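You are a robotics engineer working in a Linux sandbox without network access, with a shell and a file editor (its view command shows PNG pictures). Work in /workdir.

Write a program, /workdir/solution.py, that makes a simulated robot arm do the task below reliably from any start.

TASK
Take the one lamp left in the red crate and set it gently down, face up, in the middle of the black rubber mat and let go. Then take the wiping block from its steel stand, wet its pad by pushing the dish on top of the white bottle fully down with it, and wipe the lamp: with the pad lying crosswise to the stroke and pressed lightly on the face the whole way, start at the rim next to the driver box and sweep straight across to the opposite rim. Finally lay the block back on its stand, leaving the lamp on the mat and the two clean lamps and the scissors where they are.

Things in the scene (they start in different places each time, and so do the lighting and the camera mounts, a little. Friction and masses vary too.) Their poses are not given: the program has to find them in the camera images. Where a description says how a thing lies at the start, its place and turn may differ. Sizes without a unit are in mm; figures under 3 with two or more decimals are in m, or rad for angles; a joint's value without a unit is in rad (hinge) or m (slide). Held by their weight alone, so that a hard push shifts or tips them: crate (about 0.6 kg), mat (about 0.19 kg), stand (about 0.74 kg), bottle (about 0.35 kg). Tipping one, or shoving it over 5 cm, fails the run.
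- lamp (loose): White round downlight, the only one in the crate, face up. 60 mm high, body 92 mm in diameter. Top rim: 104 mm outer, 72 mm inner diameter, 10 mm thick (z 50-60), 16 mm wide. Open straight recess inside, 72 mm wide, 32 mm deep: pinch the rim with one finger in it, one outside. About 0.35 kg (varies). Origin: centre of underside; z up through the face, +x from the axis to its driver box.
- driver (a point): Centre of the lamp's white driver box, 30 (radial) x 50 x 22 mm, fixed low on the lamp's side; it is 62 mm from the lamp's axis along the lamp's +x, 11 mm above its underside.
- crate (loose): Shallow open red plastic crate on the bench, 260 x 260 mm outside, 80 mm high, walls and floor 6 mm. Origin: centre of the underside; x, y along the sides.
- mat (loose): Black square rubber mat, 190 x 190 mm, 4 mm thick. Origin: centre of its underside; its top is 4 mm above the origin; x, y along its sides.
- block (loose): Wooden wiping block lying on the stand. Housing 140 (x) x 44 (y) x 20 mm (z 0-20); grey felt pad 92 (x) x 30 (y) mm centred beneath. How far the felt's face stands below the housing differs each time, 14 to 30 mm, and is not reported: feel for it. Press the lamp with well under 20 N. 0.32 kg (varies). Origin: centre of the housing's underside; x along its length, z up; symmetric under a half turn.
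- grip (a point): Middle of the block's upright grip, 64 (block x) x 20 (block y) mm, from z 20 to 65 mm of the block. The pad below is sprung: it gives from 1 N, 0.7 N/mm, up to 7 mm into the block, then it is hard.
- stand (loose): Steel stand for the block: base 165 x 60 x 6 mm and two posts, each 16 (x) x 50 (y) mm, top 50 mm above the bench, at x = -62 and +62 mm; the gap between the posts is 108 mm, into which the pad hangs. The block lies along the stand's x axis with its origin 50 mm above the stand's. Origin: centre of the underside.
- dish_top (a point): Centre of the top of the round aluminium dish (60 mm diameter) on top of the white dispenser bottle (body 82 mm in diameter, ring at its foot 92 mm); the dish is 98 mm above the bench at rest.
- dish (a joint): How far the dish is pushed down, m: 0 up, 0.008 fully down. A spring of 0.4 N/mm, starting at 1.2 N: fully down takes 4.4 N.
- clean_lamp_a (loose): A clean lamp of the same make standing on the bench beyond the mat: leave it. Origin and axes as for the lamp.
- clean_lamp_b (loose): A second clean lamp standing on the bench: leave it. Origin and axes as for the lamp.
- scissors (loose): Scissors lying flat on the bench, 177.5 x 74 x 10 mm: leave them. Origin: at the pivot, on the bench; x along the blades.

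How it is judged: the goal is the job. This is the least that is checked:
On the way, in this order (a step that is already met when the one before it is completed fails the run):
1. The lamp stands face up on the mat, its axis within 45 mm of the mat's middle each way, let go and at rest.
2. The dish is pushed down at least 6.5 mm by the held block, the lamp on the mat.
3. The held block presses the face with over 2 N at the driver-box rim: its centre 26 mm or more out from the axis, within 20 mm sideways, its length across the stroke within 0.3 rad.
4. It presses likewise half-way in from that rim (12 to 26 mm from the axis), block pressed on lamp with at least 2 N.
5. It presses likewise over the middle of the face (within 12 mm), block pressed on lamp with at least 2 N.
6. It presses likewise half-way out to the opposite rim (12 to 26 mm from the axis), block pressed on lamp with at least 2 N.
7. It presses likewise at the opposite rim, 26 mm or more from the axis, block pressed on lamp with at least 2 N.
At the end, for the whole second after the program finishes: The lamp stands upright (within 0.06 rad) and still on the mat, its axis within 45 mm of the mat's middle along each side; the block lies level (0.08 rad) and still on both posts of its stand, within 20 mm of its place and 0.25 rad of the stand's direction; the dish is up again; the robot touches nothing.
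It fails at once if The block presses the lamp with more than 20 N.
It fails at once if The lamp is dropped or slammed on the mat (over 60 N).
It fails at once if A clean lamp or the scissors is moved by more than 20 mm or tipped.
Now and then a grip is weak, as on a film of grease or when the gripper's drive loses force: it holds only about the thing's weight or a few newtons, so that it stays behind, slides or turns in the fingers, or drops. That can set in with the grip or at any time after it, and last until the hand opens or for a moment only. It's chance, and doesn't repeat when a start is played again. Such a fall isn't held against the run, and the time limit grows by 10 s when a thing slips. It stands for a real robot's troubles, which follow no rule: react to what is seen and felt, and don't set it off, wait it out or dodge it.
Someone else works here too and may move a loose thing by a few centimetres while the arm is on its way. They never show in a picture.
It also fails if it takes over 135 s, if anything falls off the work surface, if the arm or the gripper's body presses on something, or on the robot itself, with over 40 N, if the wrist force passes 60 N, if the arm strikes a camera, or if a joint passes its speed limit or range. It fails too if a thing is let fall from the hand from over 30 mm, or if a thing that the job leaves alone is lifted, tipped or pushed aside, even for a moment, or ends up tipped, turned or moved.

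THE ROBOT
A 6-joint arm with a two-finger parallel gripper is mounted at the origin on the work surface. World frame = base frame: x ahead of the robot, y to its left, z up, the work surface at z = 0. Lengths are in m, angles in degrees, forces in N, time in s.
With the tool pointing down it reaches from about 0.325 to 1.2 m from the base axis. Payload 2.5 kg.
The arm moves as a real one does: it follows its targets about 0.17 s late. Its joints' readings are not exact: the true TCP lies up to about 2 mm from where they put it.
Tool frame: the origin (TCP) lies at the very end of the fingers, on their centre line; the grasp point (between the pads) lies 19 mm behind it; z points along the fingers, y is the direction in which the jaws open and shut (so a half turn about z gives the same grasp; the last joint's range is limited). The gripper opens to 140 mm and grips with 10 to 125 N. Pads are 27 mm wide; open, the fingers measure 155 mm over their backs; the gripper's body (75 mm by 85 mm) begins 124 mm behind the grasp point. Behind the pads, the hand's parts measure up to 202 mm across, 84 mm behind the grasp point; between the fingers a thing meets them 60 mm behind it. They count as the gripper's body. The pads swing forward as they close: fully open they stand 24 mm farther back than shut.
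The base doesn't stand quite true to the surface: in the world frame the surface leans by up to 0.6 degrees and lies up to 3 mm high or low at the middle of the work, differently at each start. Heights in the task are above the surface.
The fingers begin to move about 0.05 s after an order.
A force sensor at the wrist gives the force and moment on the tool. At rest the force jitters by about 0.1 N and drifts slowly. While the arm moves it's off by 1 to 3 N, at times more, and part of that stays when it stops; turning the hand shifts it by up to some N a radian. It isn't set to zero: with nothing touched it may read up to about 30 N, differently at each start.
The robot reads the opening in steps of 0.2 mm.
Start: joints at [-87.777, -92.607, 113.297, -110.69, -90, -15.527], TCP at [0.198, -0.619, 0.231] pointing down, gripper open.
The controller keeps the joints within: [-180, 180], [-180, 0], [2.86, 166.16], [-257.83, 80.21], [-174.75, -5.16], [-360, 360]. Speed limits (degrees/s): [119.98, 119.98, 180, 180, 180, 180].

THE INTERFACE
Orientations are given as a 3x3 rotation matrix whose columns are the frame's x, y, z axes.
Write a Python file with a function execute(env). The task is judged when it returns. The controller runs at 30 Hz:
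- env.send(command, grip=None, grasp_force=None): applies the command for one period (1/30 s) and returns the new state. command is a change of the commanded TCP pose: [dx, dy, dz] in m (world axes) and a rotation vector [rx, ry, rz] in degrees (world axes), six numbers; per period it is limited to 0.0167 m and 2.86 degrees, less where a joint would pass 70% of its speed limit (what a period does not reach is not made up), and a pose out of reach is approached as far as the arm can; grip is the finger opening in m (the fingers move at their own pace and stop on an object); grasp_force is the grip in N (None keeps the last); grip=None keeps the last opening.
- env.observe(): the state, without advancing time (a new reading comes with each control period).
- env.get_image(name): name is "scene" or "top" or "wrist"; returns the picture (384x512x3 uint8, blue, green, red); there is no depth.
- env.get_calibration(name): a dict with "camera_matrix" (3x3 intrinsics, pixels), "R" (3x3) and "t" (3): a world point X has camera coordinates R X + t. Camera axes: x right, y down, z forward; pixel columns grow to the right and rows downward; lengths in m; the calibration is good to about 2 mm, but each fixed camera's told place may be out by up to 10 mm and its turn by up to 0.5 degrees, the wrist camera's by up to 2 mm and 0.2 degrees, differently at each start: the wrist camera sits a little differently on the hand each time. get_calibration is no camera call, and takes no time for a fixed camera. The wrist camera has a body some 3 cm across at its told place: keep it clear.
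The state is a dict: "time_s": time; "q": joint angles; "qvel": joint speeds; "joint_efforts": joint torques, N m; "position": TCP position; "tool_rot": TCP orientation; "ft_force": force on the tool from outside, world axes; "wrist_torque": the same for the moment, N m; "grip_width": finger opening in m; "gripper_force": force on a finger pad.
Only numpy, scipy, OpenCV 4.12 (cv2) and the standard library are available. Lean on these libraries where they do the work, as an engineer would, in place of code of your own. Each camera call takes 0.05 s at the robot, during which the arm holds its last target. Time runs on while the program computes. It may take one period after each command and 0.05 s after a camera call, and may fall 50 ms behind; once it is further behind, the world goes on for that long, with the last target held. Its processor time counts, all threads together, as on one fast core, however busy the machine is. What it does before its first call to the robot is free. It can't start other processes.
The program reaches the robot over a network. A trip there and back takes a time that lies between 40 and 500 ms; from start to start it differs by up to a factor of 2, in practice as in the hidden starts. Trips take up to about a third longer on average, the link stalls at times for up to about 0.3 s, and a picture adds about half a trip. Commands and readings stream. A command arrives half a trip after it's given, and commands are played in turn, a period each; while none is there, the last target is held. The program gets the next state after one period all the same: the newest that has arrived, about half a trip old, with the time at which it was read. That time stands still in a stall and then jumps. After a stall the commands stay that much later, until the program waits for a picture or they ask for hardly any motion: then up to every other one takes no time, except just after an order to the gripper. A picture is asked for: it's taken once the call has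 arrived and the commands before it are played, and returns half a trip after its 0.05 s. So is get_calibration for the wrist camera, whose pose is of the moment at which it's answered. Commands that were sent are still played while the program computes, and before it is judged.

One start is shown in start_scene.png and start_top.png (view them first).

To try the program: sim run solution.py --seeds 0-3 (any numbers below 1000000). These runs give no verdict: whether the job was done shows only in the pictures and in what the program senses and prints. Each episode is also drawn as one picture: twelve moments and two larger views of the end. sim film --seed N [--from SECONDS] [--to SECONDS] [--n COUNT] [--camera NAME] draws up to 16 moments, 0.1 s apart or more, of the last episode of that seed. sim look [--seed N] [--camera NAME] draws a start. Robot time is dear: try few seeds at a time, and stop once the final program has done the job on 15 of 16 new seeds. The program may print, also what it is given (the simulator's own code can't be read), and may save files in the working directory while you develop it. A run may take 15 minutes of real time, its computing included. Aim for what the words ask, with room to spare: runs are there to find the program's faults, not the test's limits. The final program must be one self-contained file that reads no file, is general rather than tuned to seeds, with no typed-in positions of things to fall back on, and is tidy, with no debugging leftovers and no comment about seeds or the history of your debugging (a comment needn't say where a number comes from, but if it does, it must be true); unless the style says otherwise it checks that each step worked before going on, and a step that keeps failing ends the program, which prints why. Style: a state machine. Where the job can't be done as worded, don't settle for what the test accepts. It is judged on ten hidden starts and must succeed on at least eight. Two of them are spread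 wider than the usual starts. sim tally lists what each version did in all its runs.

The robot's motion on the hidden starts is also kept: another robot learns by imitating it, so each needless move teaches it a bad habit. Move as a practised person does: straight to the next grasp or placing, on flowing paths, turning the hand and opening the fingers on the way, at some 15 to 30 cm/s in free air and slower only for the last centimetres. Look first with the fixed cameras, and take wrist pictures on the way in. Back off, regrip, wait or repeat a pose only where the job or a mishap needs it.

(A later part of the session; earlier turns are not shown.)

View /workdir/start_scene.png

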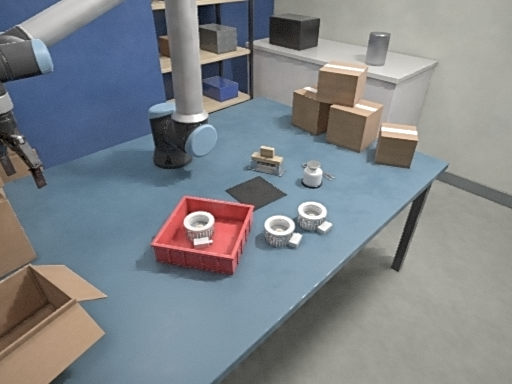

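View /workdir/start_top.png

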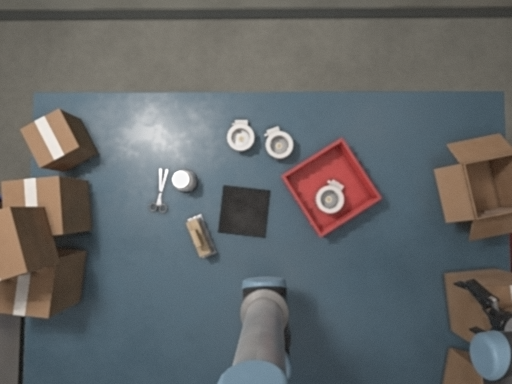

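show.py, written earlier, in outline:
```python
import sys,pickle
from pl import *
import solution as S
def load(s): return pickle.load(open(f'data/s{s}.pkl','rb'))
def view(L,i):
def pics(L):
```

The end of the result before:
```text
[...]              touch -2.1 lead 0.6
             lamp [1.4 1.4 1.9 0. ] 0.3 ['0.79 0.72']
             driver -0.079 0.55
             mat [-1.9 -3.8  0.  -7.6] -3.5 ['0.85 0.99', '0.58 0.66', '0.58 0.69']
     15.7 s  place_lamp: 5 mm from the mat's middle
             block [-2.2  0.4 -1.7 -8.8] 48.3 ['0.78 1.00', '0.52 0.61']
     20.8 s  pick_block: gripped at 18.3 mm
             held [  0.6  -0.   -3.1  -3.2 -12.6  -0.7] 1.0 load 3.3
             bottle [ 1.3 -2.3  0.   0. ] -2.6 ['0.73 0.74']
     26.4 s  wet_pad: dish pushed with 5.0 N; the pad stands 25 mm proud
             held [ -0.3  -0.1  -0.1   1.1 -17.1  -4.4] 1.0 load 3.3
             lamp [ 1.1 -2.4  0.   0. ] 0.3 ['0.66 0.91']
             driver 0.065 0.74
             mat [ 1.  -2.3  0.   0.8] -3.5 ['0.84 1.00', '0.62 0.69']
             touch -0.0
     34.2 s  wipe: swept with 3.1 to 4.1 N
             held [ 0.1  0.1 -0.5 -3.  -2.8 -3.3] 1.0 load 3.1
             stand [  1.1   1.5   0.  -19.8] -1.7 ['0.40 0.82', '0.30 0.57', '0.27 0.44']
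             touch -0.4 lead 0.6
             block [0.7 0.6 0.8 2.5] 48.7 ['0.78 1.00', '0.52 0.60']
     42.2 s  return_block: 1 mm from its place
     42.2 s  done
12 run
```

```bash
cd /workdir; python3 - <<'E'
from show import *
def one(s,i):
    I=pics(load(s));return I[i//4*384:i//4*384+384,i%4*512:i%4*512+512]
z=lambda I,x,y:cv2.resize(I[y-96:y+96,x-128:x+128],None,fx=2,fy=2,interpolation=cv2.INTER_CUBIC)
cv2.imwrite('a.png',np.vstack([np.hstack([z(one(s,6),256,190) for s in(11,9,17,13)]),np.hstack([one(17,2),one(17,3),one(11,2),one(9,2)]),np.hstack([z(one(17,0),350,210),one(17,1),z(one(15,0),350,200),one(18,1)])]))
cv2.imwrite('b.png',traces(load(14),19,36))
E
```

View /workdir/a.png

View /workdir/b.png

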